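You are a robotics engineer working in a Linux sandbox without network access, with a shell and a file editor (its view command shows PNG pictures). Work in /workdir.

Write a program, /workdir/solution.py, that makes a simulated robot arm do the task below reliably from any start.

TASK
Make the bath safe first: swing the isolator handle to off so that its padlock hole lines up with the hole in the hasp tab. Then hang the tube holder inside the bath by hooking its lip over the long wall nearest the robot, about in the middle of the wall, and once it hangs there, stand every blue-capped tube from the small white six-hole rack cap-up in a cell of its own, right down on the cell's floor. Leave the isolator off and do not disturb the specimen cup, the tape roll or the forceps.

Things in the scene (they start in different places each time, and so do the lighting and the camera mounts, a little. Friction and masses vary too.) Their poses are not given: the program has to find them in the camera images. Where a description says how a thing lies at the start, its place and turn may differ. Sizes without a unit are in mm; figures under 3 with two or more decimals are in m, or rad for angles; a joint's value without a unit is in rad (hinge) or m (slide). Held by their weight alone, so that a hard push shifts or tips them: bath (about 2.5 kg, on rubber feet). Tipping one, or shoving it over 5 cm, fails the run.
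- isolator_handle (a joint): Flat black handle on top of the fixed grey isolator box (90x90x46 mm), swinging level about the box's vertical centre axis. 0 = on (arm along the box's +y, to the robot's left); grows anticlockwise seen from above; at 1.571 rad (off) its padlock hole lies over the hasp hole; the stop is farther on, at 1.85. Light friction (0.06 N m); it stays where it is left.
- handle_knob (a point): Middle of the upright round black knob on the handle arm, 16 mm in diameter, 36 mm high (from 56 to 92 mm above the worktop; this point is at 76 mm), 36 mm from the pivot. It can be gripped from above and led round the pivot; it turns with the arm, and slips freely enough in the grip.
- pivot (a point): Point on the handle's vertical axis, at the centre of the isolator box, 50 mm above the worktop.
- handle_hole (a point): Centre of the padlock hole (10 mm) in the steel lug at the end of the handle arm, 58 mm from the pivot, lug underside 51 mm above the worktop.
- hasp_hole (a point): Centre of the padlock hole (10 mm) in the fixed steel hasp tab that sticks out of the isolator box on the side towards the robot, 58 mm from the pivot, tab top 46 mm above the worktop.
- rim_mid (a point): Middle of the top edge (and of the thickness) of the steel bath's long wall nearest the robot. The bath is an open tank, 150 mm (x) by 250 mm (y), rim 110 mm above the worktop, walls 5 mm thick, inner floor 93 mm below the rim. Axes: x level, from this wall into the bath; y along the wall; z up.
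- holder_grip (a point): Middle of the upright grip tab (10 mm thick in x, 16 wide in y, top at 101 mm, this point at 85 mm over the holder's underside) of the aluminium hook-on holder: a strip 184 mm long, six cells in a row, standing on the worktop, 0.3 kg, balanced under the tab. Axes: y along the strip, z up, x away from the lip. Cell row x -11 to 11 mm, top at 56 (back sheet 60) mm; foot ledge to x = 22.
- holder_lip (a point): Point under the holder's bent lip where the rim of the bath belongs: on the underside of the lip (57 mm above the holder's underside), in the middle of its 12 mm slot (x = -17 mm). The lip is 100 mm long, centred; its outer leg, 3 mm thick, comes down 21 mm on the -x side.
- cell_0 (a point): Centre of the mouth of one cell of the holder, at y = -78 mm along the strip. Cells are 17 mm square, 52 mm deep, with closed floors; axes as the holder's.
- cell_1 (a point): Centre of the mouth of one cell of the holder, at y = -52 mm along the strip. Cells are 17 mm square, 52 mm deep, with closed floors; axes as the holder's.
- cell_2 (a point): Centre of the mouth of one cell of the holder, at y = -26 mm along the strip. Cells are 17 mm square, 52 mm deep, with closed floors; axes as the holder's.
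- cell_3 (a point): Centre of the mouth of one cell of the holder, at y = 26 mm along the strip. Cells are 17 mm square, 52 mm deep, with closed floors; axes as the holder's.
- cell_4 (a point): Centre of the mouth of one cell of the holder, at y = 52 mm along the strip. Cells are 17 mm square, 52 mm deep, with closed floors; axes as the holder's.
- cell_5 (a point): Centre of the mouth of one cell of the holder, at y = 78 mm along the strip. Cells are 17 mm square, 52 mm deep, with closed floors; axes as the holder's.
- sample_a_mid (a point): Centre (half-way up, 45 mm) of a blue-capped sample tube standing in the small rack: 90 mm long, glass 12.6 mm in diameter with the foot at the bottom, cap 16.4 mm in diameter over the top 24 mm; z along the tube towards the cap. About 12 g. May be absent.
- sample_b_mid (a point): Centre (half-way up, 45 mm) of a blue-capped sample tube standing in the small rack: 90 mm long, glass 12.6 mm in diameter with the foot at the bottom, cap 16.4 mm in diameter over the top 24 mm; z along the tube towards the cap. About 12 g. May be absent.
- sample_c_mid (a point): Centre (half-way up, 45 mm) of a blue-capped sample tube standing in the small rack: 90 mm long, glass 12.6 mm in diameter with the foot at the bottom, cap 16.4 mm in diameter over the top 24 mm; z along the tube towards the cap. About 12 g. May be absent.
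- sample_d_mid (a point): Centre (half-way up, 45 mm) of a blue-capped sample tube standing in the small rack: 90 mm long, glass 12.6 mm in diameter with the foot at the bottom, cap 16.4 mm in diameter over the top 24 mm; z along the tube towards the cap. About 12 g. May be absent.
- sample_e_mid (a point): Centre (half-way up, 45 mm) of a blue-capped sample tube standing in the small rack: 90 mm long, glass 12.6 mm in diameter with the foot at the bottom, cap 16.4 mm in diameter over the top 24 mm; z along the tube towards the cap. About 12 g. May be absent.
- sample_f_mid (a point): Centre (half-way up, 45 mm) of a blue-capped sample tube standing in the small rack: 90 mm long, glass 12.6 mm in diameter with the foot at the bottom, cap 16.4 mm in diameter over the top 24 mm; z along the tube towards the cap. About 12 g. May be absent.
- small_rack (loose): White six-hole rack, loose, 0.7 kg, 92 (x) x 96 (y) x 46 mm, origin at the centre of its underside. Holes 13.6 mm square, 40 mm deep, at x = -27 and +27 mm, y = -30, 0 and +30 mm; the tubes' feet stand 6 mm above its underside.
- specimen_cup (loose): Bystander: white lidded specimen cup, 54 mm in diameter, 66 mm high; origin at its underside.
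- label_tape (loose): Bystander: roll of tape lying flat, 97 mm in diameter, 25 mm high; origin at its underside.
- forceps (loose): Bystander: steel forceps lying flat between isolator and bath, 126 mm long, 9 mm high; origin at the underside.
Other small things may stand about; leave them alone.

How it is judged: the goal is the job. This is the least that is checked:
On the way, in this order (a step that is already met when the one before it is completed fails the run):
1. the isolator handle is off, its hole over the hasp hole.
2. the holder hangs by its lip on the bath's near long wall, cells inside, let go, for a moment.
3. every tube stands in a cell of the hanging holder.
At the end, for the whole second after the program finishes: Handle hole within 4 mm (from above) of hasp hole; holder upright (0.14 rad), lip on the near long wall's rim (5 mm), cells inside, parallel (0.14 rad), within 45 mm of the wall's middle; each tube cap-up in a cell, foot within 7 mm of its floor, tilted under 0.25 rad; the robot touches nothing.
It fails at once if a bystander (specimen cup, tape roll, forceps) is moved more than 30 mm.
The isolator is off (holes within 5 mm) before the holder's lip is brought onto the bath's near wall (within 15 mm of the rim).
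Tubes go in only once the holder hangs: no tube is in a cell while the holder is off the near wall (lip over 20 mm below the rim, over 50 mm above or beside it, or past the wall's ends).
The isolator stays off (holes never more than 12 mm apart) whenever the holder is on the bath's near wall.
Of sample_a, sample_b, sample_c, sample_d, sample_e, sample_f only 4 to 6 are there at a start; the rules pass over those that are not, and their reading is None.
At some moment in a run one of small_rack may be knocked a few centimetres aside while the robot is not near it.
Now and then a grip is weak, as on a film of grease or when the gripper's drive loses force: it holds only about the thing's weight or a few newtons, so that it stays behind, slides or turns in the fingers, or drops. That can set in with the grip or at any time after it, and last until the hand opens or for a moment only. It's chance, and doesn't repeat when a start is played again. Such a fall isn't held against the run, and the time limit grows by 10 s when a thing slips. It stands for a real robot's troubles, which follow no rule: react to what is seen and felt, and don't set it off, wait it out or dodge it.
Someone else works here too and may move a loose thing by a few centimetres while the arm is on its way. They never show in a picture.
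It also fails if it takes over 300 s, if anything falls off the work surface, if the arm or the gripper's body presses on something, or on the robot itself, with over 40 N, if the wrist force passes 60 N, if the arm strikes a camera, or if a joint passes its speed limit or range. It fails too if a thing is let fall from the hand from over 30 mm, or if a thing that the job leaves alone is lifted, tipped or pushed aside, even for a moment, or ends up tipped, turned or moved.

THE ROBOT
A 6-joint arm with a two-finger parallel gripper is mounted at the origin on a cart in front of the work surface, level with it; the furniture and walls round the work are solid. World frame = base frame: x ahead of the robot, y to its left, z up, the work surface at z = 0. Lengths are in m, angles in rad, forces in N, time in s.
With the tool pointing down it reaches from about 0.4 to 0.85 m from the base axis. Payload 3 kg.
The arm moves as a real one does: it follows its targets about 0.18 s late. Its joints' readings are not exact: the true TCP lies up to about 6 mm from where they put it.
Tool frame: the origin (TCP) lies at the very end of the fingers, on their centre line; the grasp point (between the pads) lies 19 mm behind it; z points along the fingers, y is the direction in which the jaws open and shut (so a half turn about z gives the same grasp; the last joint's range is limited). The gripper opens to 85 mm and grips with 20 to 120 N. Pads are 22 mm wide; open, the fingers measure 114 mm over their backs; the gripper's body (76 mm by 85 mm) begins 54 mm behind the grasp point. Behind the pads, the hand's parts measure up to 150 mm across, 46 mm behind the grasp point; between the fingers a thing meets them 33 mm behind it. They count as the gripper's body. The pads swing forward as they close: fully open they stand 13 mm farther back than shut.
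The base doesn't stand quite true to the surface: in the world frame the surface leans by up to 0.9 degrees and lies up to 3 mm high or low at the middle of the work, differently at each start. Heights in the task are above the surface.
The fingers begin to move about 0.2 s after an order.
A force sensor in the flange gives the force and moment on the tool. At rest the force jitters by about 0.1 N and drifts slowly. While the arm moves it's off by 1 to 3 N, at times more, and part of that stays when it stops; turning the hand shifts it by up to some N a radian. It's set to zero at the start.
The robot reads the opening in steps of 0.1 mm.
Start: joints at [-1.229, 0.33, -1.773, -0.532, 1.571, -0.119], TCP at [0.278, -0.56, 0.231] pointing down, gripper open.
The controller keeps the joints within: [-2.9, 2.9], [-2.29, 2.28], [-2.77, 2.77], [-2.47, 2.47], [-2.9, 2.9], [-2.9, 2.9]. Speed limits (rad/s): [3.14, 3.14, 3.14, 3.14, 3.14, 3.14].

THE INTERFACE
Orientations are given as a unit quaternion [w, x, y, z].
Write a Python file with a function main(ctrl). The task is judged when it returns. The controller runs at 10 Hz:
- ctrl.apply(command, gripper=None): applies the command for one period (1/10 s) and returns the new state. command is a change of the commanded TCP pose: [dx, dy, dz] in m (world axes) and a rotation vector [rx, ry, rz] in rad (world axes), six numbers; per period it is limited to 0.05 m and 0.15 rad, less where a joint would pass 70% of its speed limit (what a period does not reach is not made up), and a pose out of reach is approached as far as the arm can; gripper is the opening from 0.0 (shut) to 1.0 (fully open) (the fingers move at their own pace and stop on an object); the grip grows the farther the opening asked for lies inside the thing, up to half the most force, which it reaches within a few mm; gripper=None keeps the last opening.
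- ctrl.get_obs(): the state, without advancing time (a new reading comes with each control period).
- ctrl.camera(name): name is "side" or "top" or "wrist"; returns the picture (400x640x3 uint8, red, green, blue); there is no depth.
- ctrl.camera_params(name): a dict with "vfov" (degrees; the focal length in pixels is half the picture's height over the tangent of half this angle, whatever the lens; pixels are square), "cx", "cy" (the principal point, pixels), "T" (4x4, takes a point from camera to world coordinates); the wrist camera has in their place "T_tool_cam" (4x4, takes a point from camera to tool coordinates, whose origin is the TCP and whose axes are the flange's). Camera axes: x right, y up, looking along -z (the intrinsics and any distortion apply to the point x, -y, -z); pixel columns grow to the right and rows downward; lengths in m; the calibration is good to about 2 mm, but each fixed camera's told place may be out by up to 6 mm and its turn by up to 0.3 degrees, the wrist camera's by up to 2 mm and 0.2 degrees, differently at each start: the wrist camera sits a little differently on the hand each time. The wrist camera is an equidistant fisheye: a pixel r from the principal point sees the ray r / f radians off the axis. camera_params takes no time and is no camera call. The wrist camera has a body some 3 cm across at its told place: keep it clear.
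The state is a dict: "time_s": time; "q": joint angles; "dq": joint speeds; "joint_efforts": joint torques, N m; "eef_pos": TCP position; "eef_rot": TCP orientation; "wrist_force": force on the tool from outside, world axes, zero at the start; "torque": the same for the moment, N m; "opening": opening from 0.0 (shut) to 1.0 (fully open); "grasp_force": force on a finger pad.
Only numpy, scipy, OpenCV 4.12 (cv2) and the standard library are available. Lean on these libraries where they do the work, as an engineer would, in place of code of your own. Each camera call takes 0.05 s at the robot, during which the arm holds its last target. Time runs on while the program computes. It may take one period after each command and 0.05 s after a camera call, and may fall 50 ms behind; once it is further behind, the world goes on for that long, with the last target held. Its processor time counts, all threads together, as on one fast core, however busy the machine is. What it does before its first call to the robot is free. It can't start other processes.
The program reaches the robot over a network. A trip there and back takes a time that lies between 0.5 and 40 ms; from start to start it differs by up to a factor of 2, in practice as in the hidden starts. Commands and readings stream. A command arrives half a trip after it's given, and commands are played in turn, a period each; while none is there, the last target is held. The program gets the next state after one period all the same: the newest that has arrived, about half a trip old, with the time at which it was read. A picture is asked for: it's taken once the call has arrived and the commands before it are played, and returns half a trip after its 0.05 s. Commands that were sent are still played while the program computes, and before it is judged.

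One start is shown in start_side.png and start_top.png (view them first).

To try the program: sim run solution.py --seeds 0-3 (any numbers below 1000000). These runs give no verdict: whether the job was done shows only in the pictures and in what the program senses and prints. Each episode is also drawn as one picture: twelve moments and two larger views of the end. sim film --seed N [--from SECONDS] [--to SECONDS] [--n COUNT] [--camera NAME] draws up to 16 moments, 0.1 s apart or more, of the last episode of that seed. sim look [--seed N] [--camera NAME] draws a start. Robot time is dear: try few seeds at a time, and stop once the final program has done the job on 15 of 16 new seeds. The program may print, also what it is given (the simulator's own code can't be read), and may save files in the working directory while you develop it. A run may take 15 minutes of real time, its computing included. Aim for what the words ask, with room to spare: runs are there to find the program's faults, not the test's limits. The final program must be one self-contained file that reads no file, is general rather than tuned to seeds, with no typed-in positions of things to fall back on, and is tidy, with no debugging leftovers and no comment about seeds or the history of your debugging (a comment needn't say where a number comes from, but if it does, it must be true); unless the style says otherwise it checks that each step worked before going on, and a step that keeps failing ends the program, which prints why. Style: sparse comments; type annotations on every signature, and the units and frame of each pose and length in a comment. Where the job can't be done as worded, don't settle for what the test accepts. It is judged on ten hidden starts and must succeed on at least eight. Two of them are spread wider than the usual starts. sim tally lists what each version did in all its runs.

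```bash
cd /workdir && ls -la && sim --help; nproc; python3 -c "import cv2,scipy,numpy,sys;print(cv2.__version__,scipy.__version__,numpy.__version__,sys.version)"
```

View /workdir/start_side.png

View /workdir/start_top.png

```text
total 616
drwxr-xr-x  3 agent agent   4096 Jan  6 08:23 .
drwxr-xr-x 23 root  root    4096 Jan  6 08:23 ..
drwxr-xr-x  2 agent agent   4096 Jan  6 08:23 pics
-rw-r--r--  1 agent agent 319757 Jan  1  1970 start_side.png
-rw-r--r--  1 agent agent 291812 Jan  1  1970 start_top.png
usage: sim [-h] {run,look,film,tally} ...

positional arguments:
  {run,look,film,tally}

options:
  -h, --help            show this help message and exit
4
4.12.0 1.16.1 2.3.5 3.13.15 (main, Aug  5 2026, 12:25:43) [GCC 15.3.0]
```

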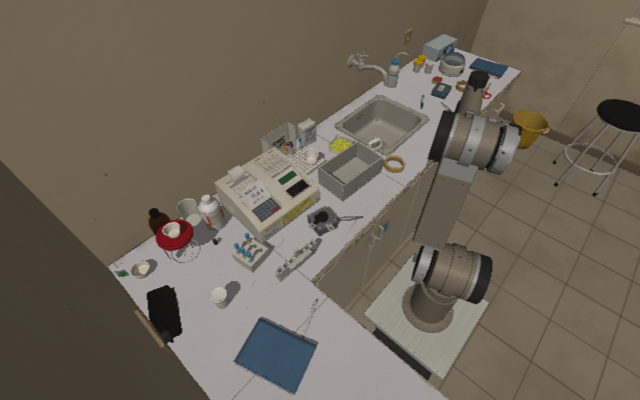

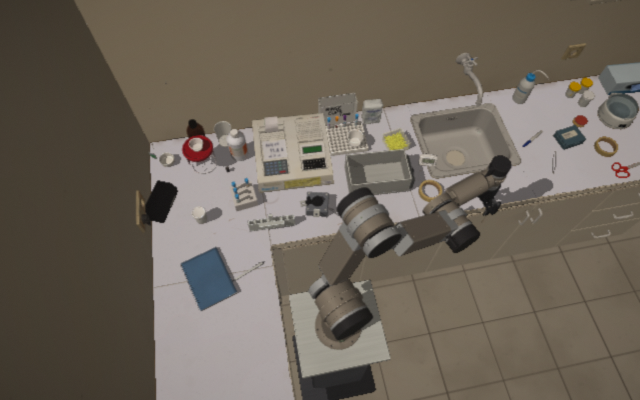

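```bash
cd /workdir && for c in run look film tally; do sim $c --help; done; ls pics; sim tally
```

```bash
cd /workdir && python3 -c "
import cv2
a=cv2.imread('start_top.png');b=cv2.imread('start_side.png')
cv2.imwrite('z.png',np:=cv2.vconcat([cv2.resize(a[130:260,180:460],None,fx=4,fy=4,interpolation=cv2.INTER_CUBIC),cv2.resize(b[130:320,180:460],None,fx=4,fy=4,interpolation=cv2.INTER_CUBIC)]))"; pip list 2>/dev/null
```

View /workdir/z.png

```text
usage: sim run [-h] [--seeds SEEDS] [--film] program

positional arguments:
  program

options:
  -h, --help     show this help message and exit
  --seeds SEEDS
  --film
usage: sim look [-h] [--seed SEED] [--camera CAMERA]

options:
  -h, --help       show this help message and exit
  --seed SEED
  --camera CAMERA
usage: sim film [-h] [--seed SEED] [--from START] [--to STOP] [--n N]
                [--camera CAMERA]

options:
  -h, --help       show this help message and exit
  --seed SEED
  --from START
  --to STOP
  --n N
  --camera CAMERA
usage: sim tally [-h] [program]

positional arguments:
  program

options:
  -h, --help  show this help message and exit
no runs yet
```

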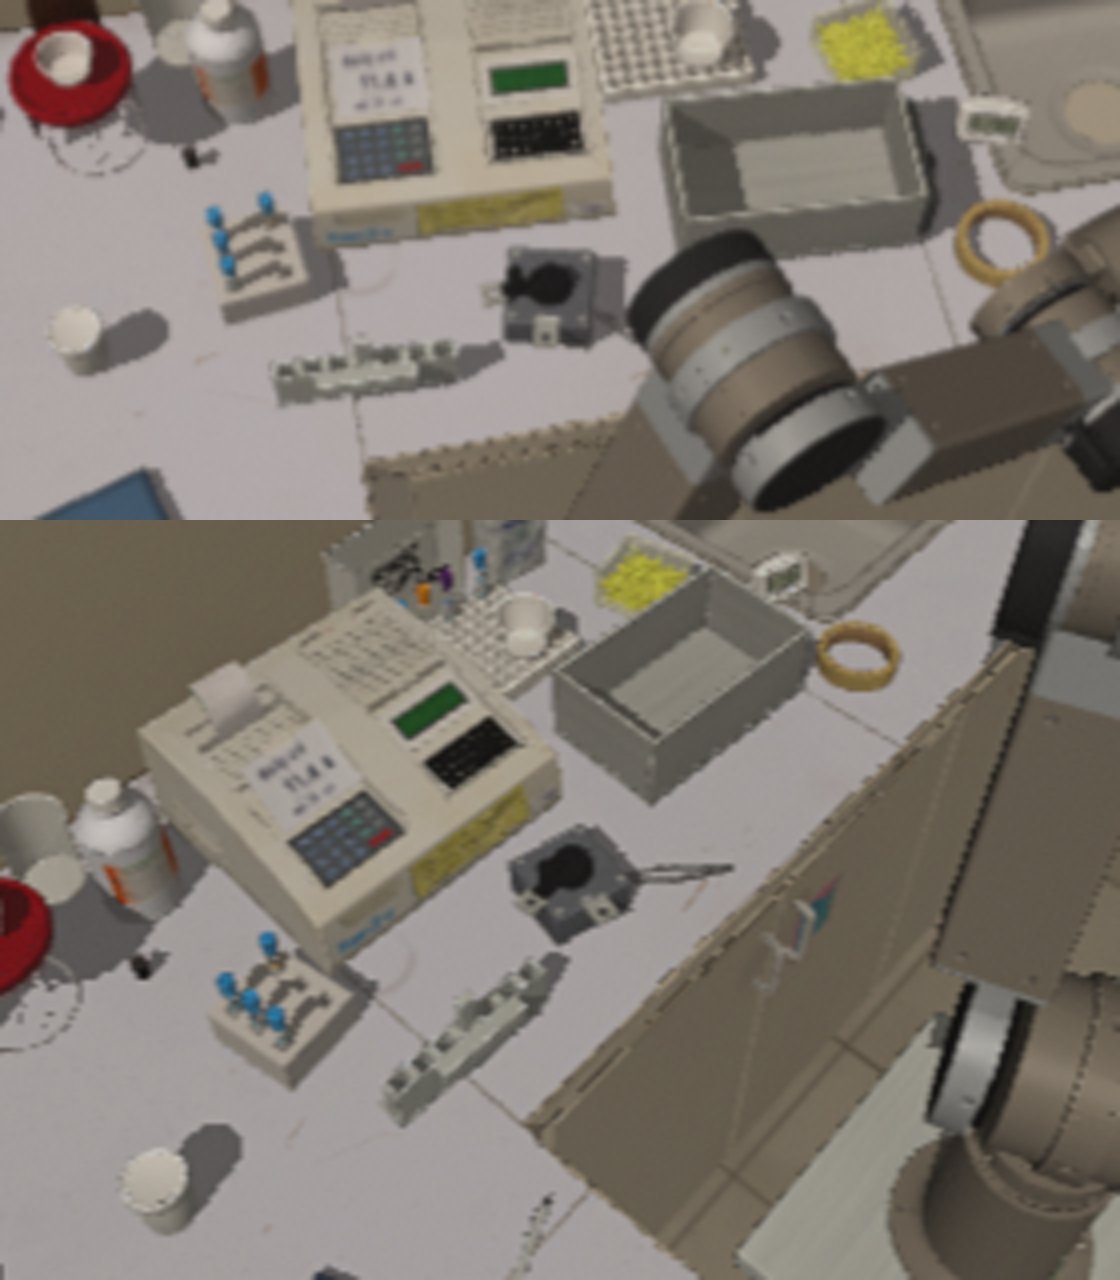

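```bash
cd /workdir && for s in 0 1 2 3 4 5 6 7; do sim look --seed $s --camera top; done; sim look --seed 0 --camera wrist; sim look --seed 1; ls -la pics
```

```text
picture: /workdir/pics/look_1.png
picture: /workdir/pics/look_2.png
picture: /workdir/pics/look_3.png
picture: /workdir/pics/look_4.png
picture: /workdir/pics/look_5.png
picture: /workdir/pics/look_6.png
picture: /workdir/pics/look_7.png
picture: /workdir/pics/look_8.png
picture: /workdir/pics/look_9.png
picture: /workdir/pics/look_10.png
total 3040
drwxr-xr-x 2 agent agent   4096 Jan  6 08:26 .
drwxr-xr-x 3 agent agent   4096 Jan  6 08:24 ..
-rw-r--r-- 1 agent agent 298184 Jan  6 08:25 look_1.png
-rw-r--r-- 1 agent agent 328196 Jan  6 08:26 look_10.png
-rw-r--r-- 1 agent agent 305989 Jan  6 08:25 look_2.png
-rw-r--r-- 1 agent agent 307426 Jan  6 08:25 look_3.png
-rw-r--r-- 1 agent agent 301284 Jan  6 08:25 look_4.png
-rw-r--r-- 1 agent agent 306760 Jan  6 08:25 look_5.png
-rw-r--r-- 1 agent agent 307256 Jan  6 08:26 look_6.png
-rw-r--r-- 1 agent agent 293225 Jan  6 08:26 look_7.png
-rw-r--r-- 1 agent agent 310182 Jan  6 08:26 look_8.png
-rw-r--r-- 1 agent agent 327464 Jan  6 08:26 look_9.png
```

```bash
cd /workdir && python3 -c "
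import cv2
ims=[cv2.resize(cv2.imread(f'pics/look_{i}.png')[100:280,160:480],None,fx=2.5,fy=2.5,interpolation=cv2.INTER_CUBIC) for i in range(1,9)]
cv2.imwrite('z.png',cv2.vconcat([cv2.hconcat(ims[i:i+2]) for i in range(0,8,2)]))"
```

View /workdir/z.png

View /workdir/pics/look_9.png

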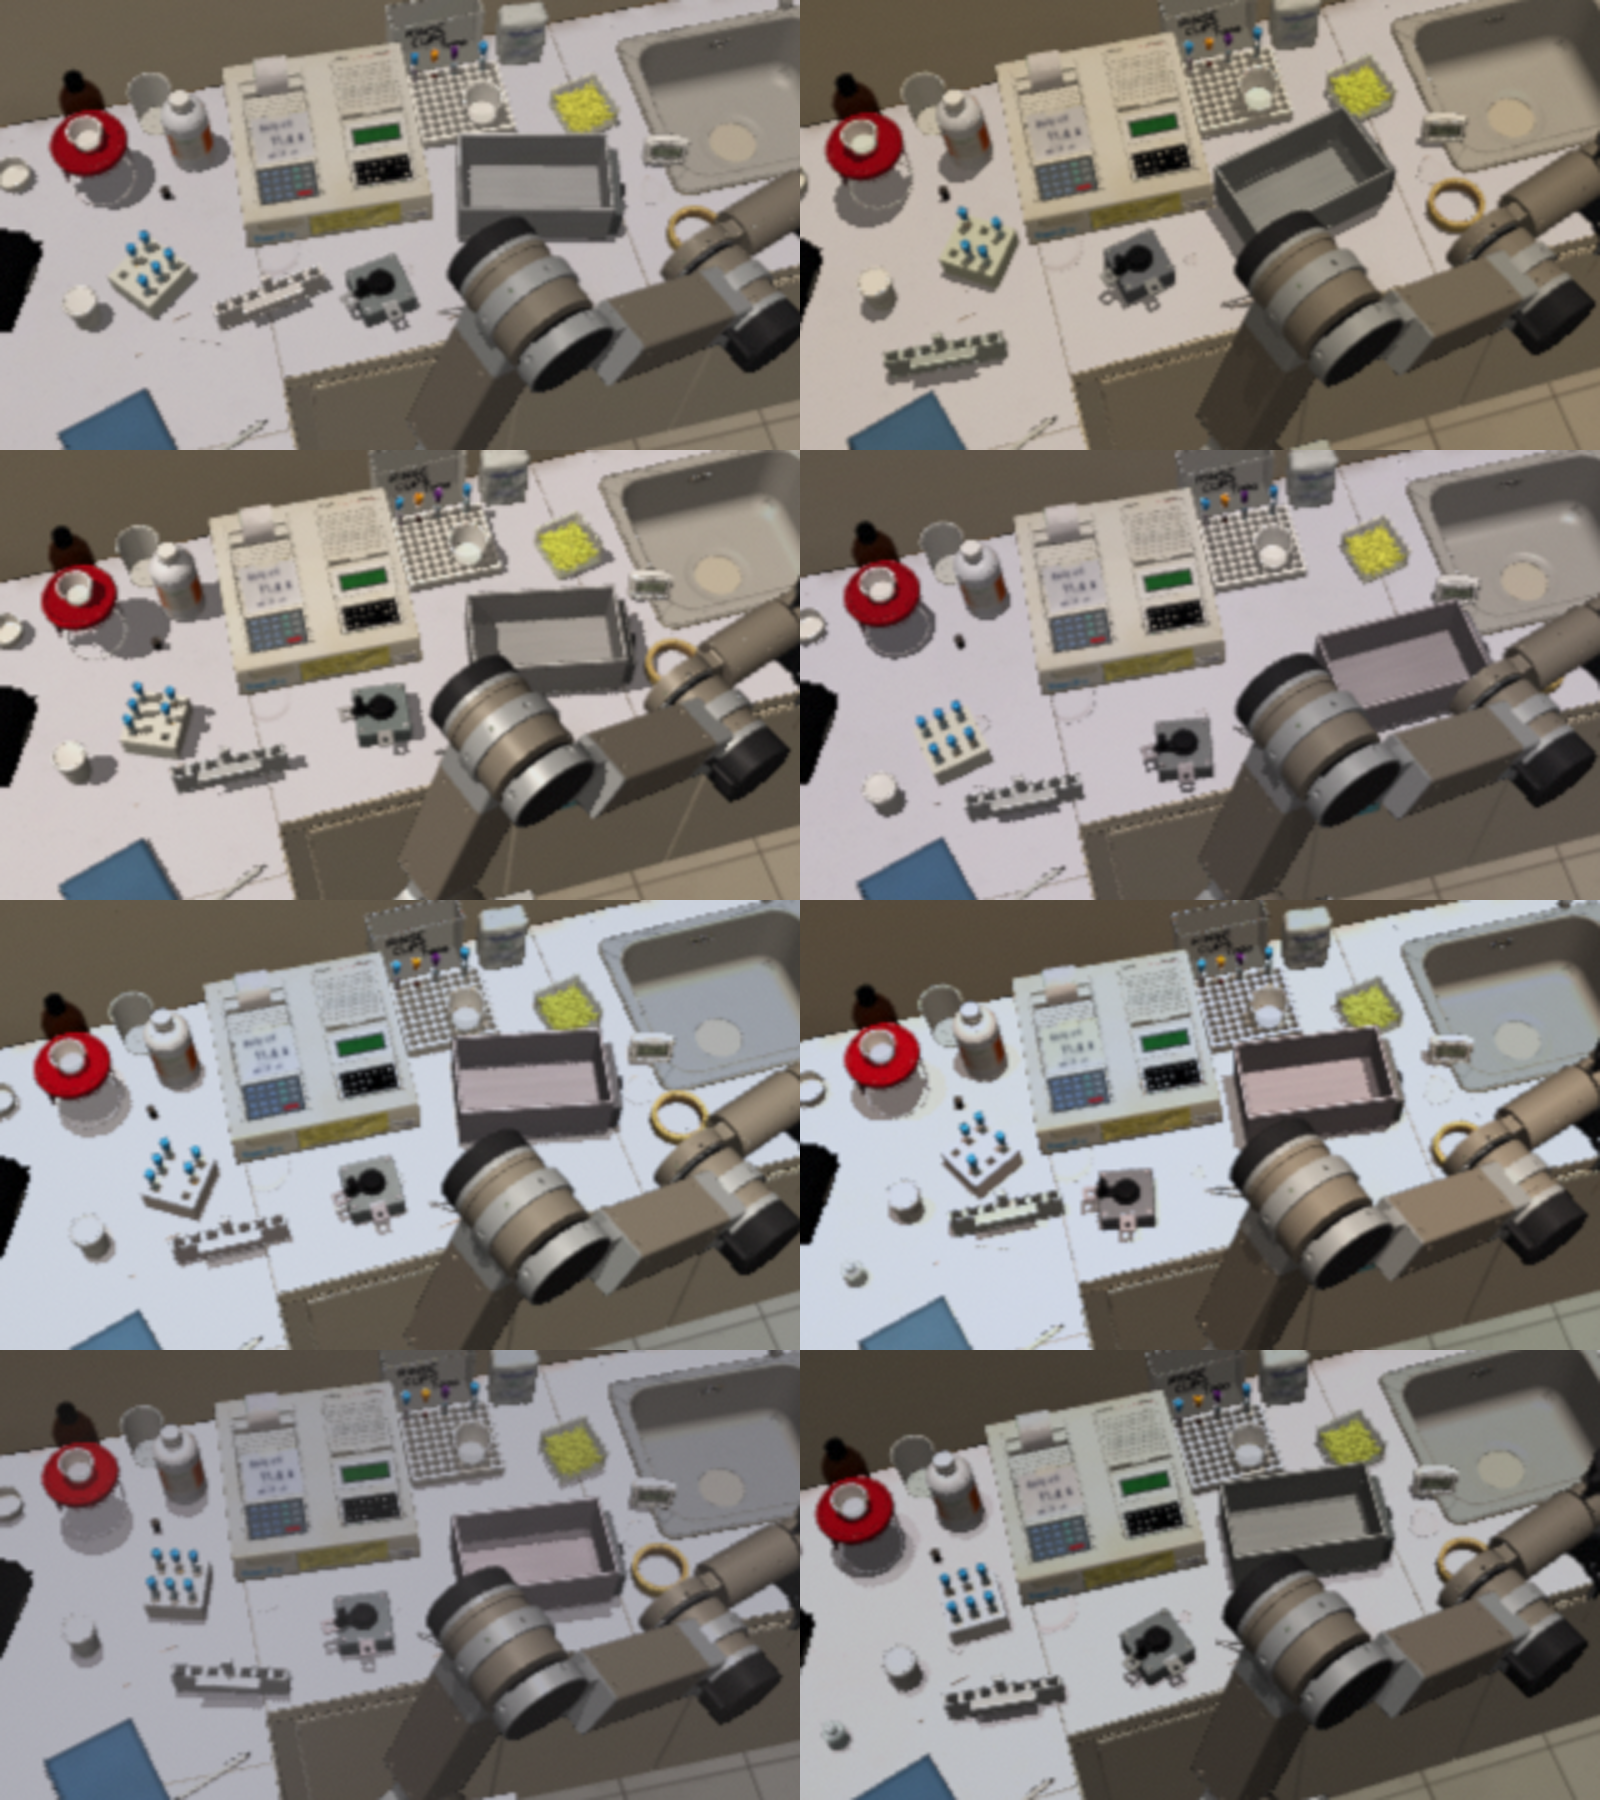

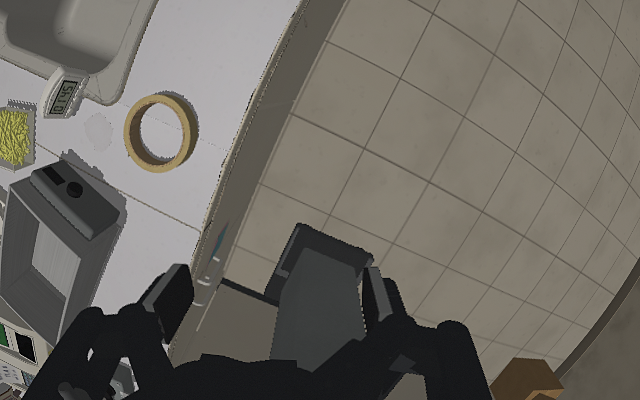

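```bash
cd /workdir && mkdir -p dev data && cat > dev/p0.py <<'E'
import numpy as np, cv2, pickle, os
def main(ctrl):
    np.set_printoptions(precision=4,suppress=True)
    print(os.getcwd())
    for n in ("side","top","wrist"):
        print(n, ctrl.camera_params(n))
    print(ctrl.get_obs())
    for i in range(5):
        o=ctrl.apply([0,0,0,0,0,0]); print(o['time_s'],o['eef_pos'],o['wrist_force'])
    im=ctrl.camera('wrist'); print(ctrl.get_obs()['time_s'])
    cv2.imwrite('/workdir/data/t.png',im[...,::-1])
E
time sim run dev/p0.py --seeds 0; ls data pics
```

```text
seed 0: ran (1.87 s)
  peaks (forces smoothed over 0.04 s; joint_speed as a share of its limit): {'wrist_N': 0.02, 'joint_speed': 0.0}
  printed:
    /workdir
    side {'vfov': 61.825087358292684, 'cx': 323.04085407947406, 'cy': 196.53638923385066, 'T': array([[-0.7802,  0.4638, -0.4198, -0.0533],
           [-0.6254, -0.5946,  0.5054,  0.5828],
           [-0.0152,  0.6568,  0.7539,  1.0927],
           [ 0.    ,  0.    ,  0.    ,  1.    ]])}
    top {'vfov': 45.30284047403565, 'cx': 325.8306785766094, 'cy': 192.72072664575037, 'T': array([[-0.2402,  0.8399, -0.4867, -0.4145],
           [-0.9707, -0.2103,  0.1162,  0.1623],
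           [-0.0047,  0.5004,  0.8658,  1.7631],
           [ 0.    ,  0.    ,  0.    ,  1.    ]])}
    wrist {'vfov': 64.204335628582, 'cx': 322.23084787005047, 'cy': 202.41931234017213, 'T_tool_cam': array([[ 0.0005,  0.9452,  0.3264,  0.0848],
           [ 1.    , -0.0002, -0.0007,  0.0243],
           [-0.0006,  0.3264, -0.9452, -0.1425],
           [ 0.    ,  0.    ,  0.    ,  1.    ]])}
    {'time_s': 0.0, 'q': array([-1.2289,  0.3304, -1.7733, -0.5317,  1.5708, -0.119 ]), 'dq': array([ 0.001 , -0.0004, -0.0018,  0.0001, -0.001 ,  0.0005]), 'joint_efforts': array([ -0.1488, -49.1722,  23.0316,  -5.6397,  -0.0013,   0.0015]), 'eef_pos': array([ 0.2779, -0.5596,  0.2307]), 'eef_rot': array([-0.0004,  0.8499, -0.5269, -0.0005]), 'wrist_force': array([0., 0., 0.]), 'torque': array([-0.    , -0.0004,  0.0002]), 'grasp_force': 0.0, 'opening': 1.0003747072599531}
    0.0917 [ 0.2779 -0.5596  0.2307] [-0.1244 -0.1133  0.1584]
    0.1917 [ 0.2779 -0.5596  0.2307] [0.1122 0.0429 0.0011]
    0.2917 [ 0.2779 -0.5596  0.2307] [ 0.1924 -0.2762 -0.1675]
    0.3917 [ 0.2779 -0.5596  0.2307] [ 0.0562  0.0457 -0.0206]
    0.4917 [ 0.2779 -0.5596  0.2307] [-0.0419  0.1464 -0.1058]
    0.5667
seed 0 drawn, picture: /workdir/pics/film_1_0.png
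1 run
data:
t.png

pics:
film_1_0.png
look_1.png
look_10.png
look_2.png
look_3.png
look_4.png
look_5.png
look_6.png
look_7.png
look_8.png
look_9.png

real	0m32.850s
user	0m0.098s
sys	0m0.013s
```

```bash
cd /workdir && cat > dev/t1.py <<'E'
import numpy as np, cv2
T=np.array([[-0.2402,  0.8399, -0.4867, -0.4145],[-0.9707, -0.2103,  0.1162,  0.1623],[-0.0047,  0.5004,  0.8658,  1.7631],[0,0,0,1]])
f=200/np.tan(np.radians(45.3028/2));cx,cy=325.83,192.72
im=cv2.imread('pics/look_1.png')
xs=np.arange(1.1,0.1,-0.001);ys=np.arange(0.8,-0.8,-0.001)
X,Y=np.meshgrid(xs,ys,indexing='ij');P=np.stack([X,Y,0*X+0.0],-1)
c=(P-T[:3,3])@T[:3,:3]
u=cx+f*c[...,0]/-c[...,2];v=cy-f*c[...,1]/-c[...,2]
o=cv2.remap(im,u.astype('f'),v.astype('f'),cv2.INTER_CUBIC)
for i in range(0,1000,100): cv2.line(o,(0,i),(1600,i),(0,255,0));cv2.putText(o,'%.1f'%xs[i],(0,i+12),0,.5,(0,0,255))
for i in range(0,1600,100): cv2.line(o,(i,0),(i,1000),(0,255,0));cv2.putText(o,'%.1f'%ys[i],(i,990),0,.5,(0,0,255))
cv2.imwrite('z.png',o)
E
python3 dev/t1.py
```

View /workdir/z.png

View /workdir/pics/film_1_0.png

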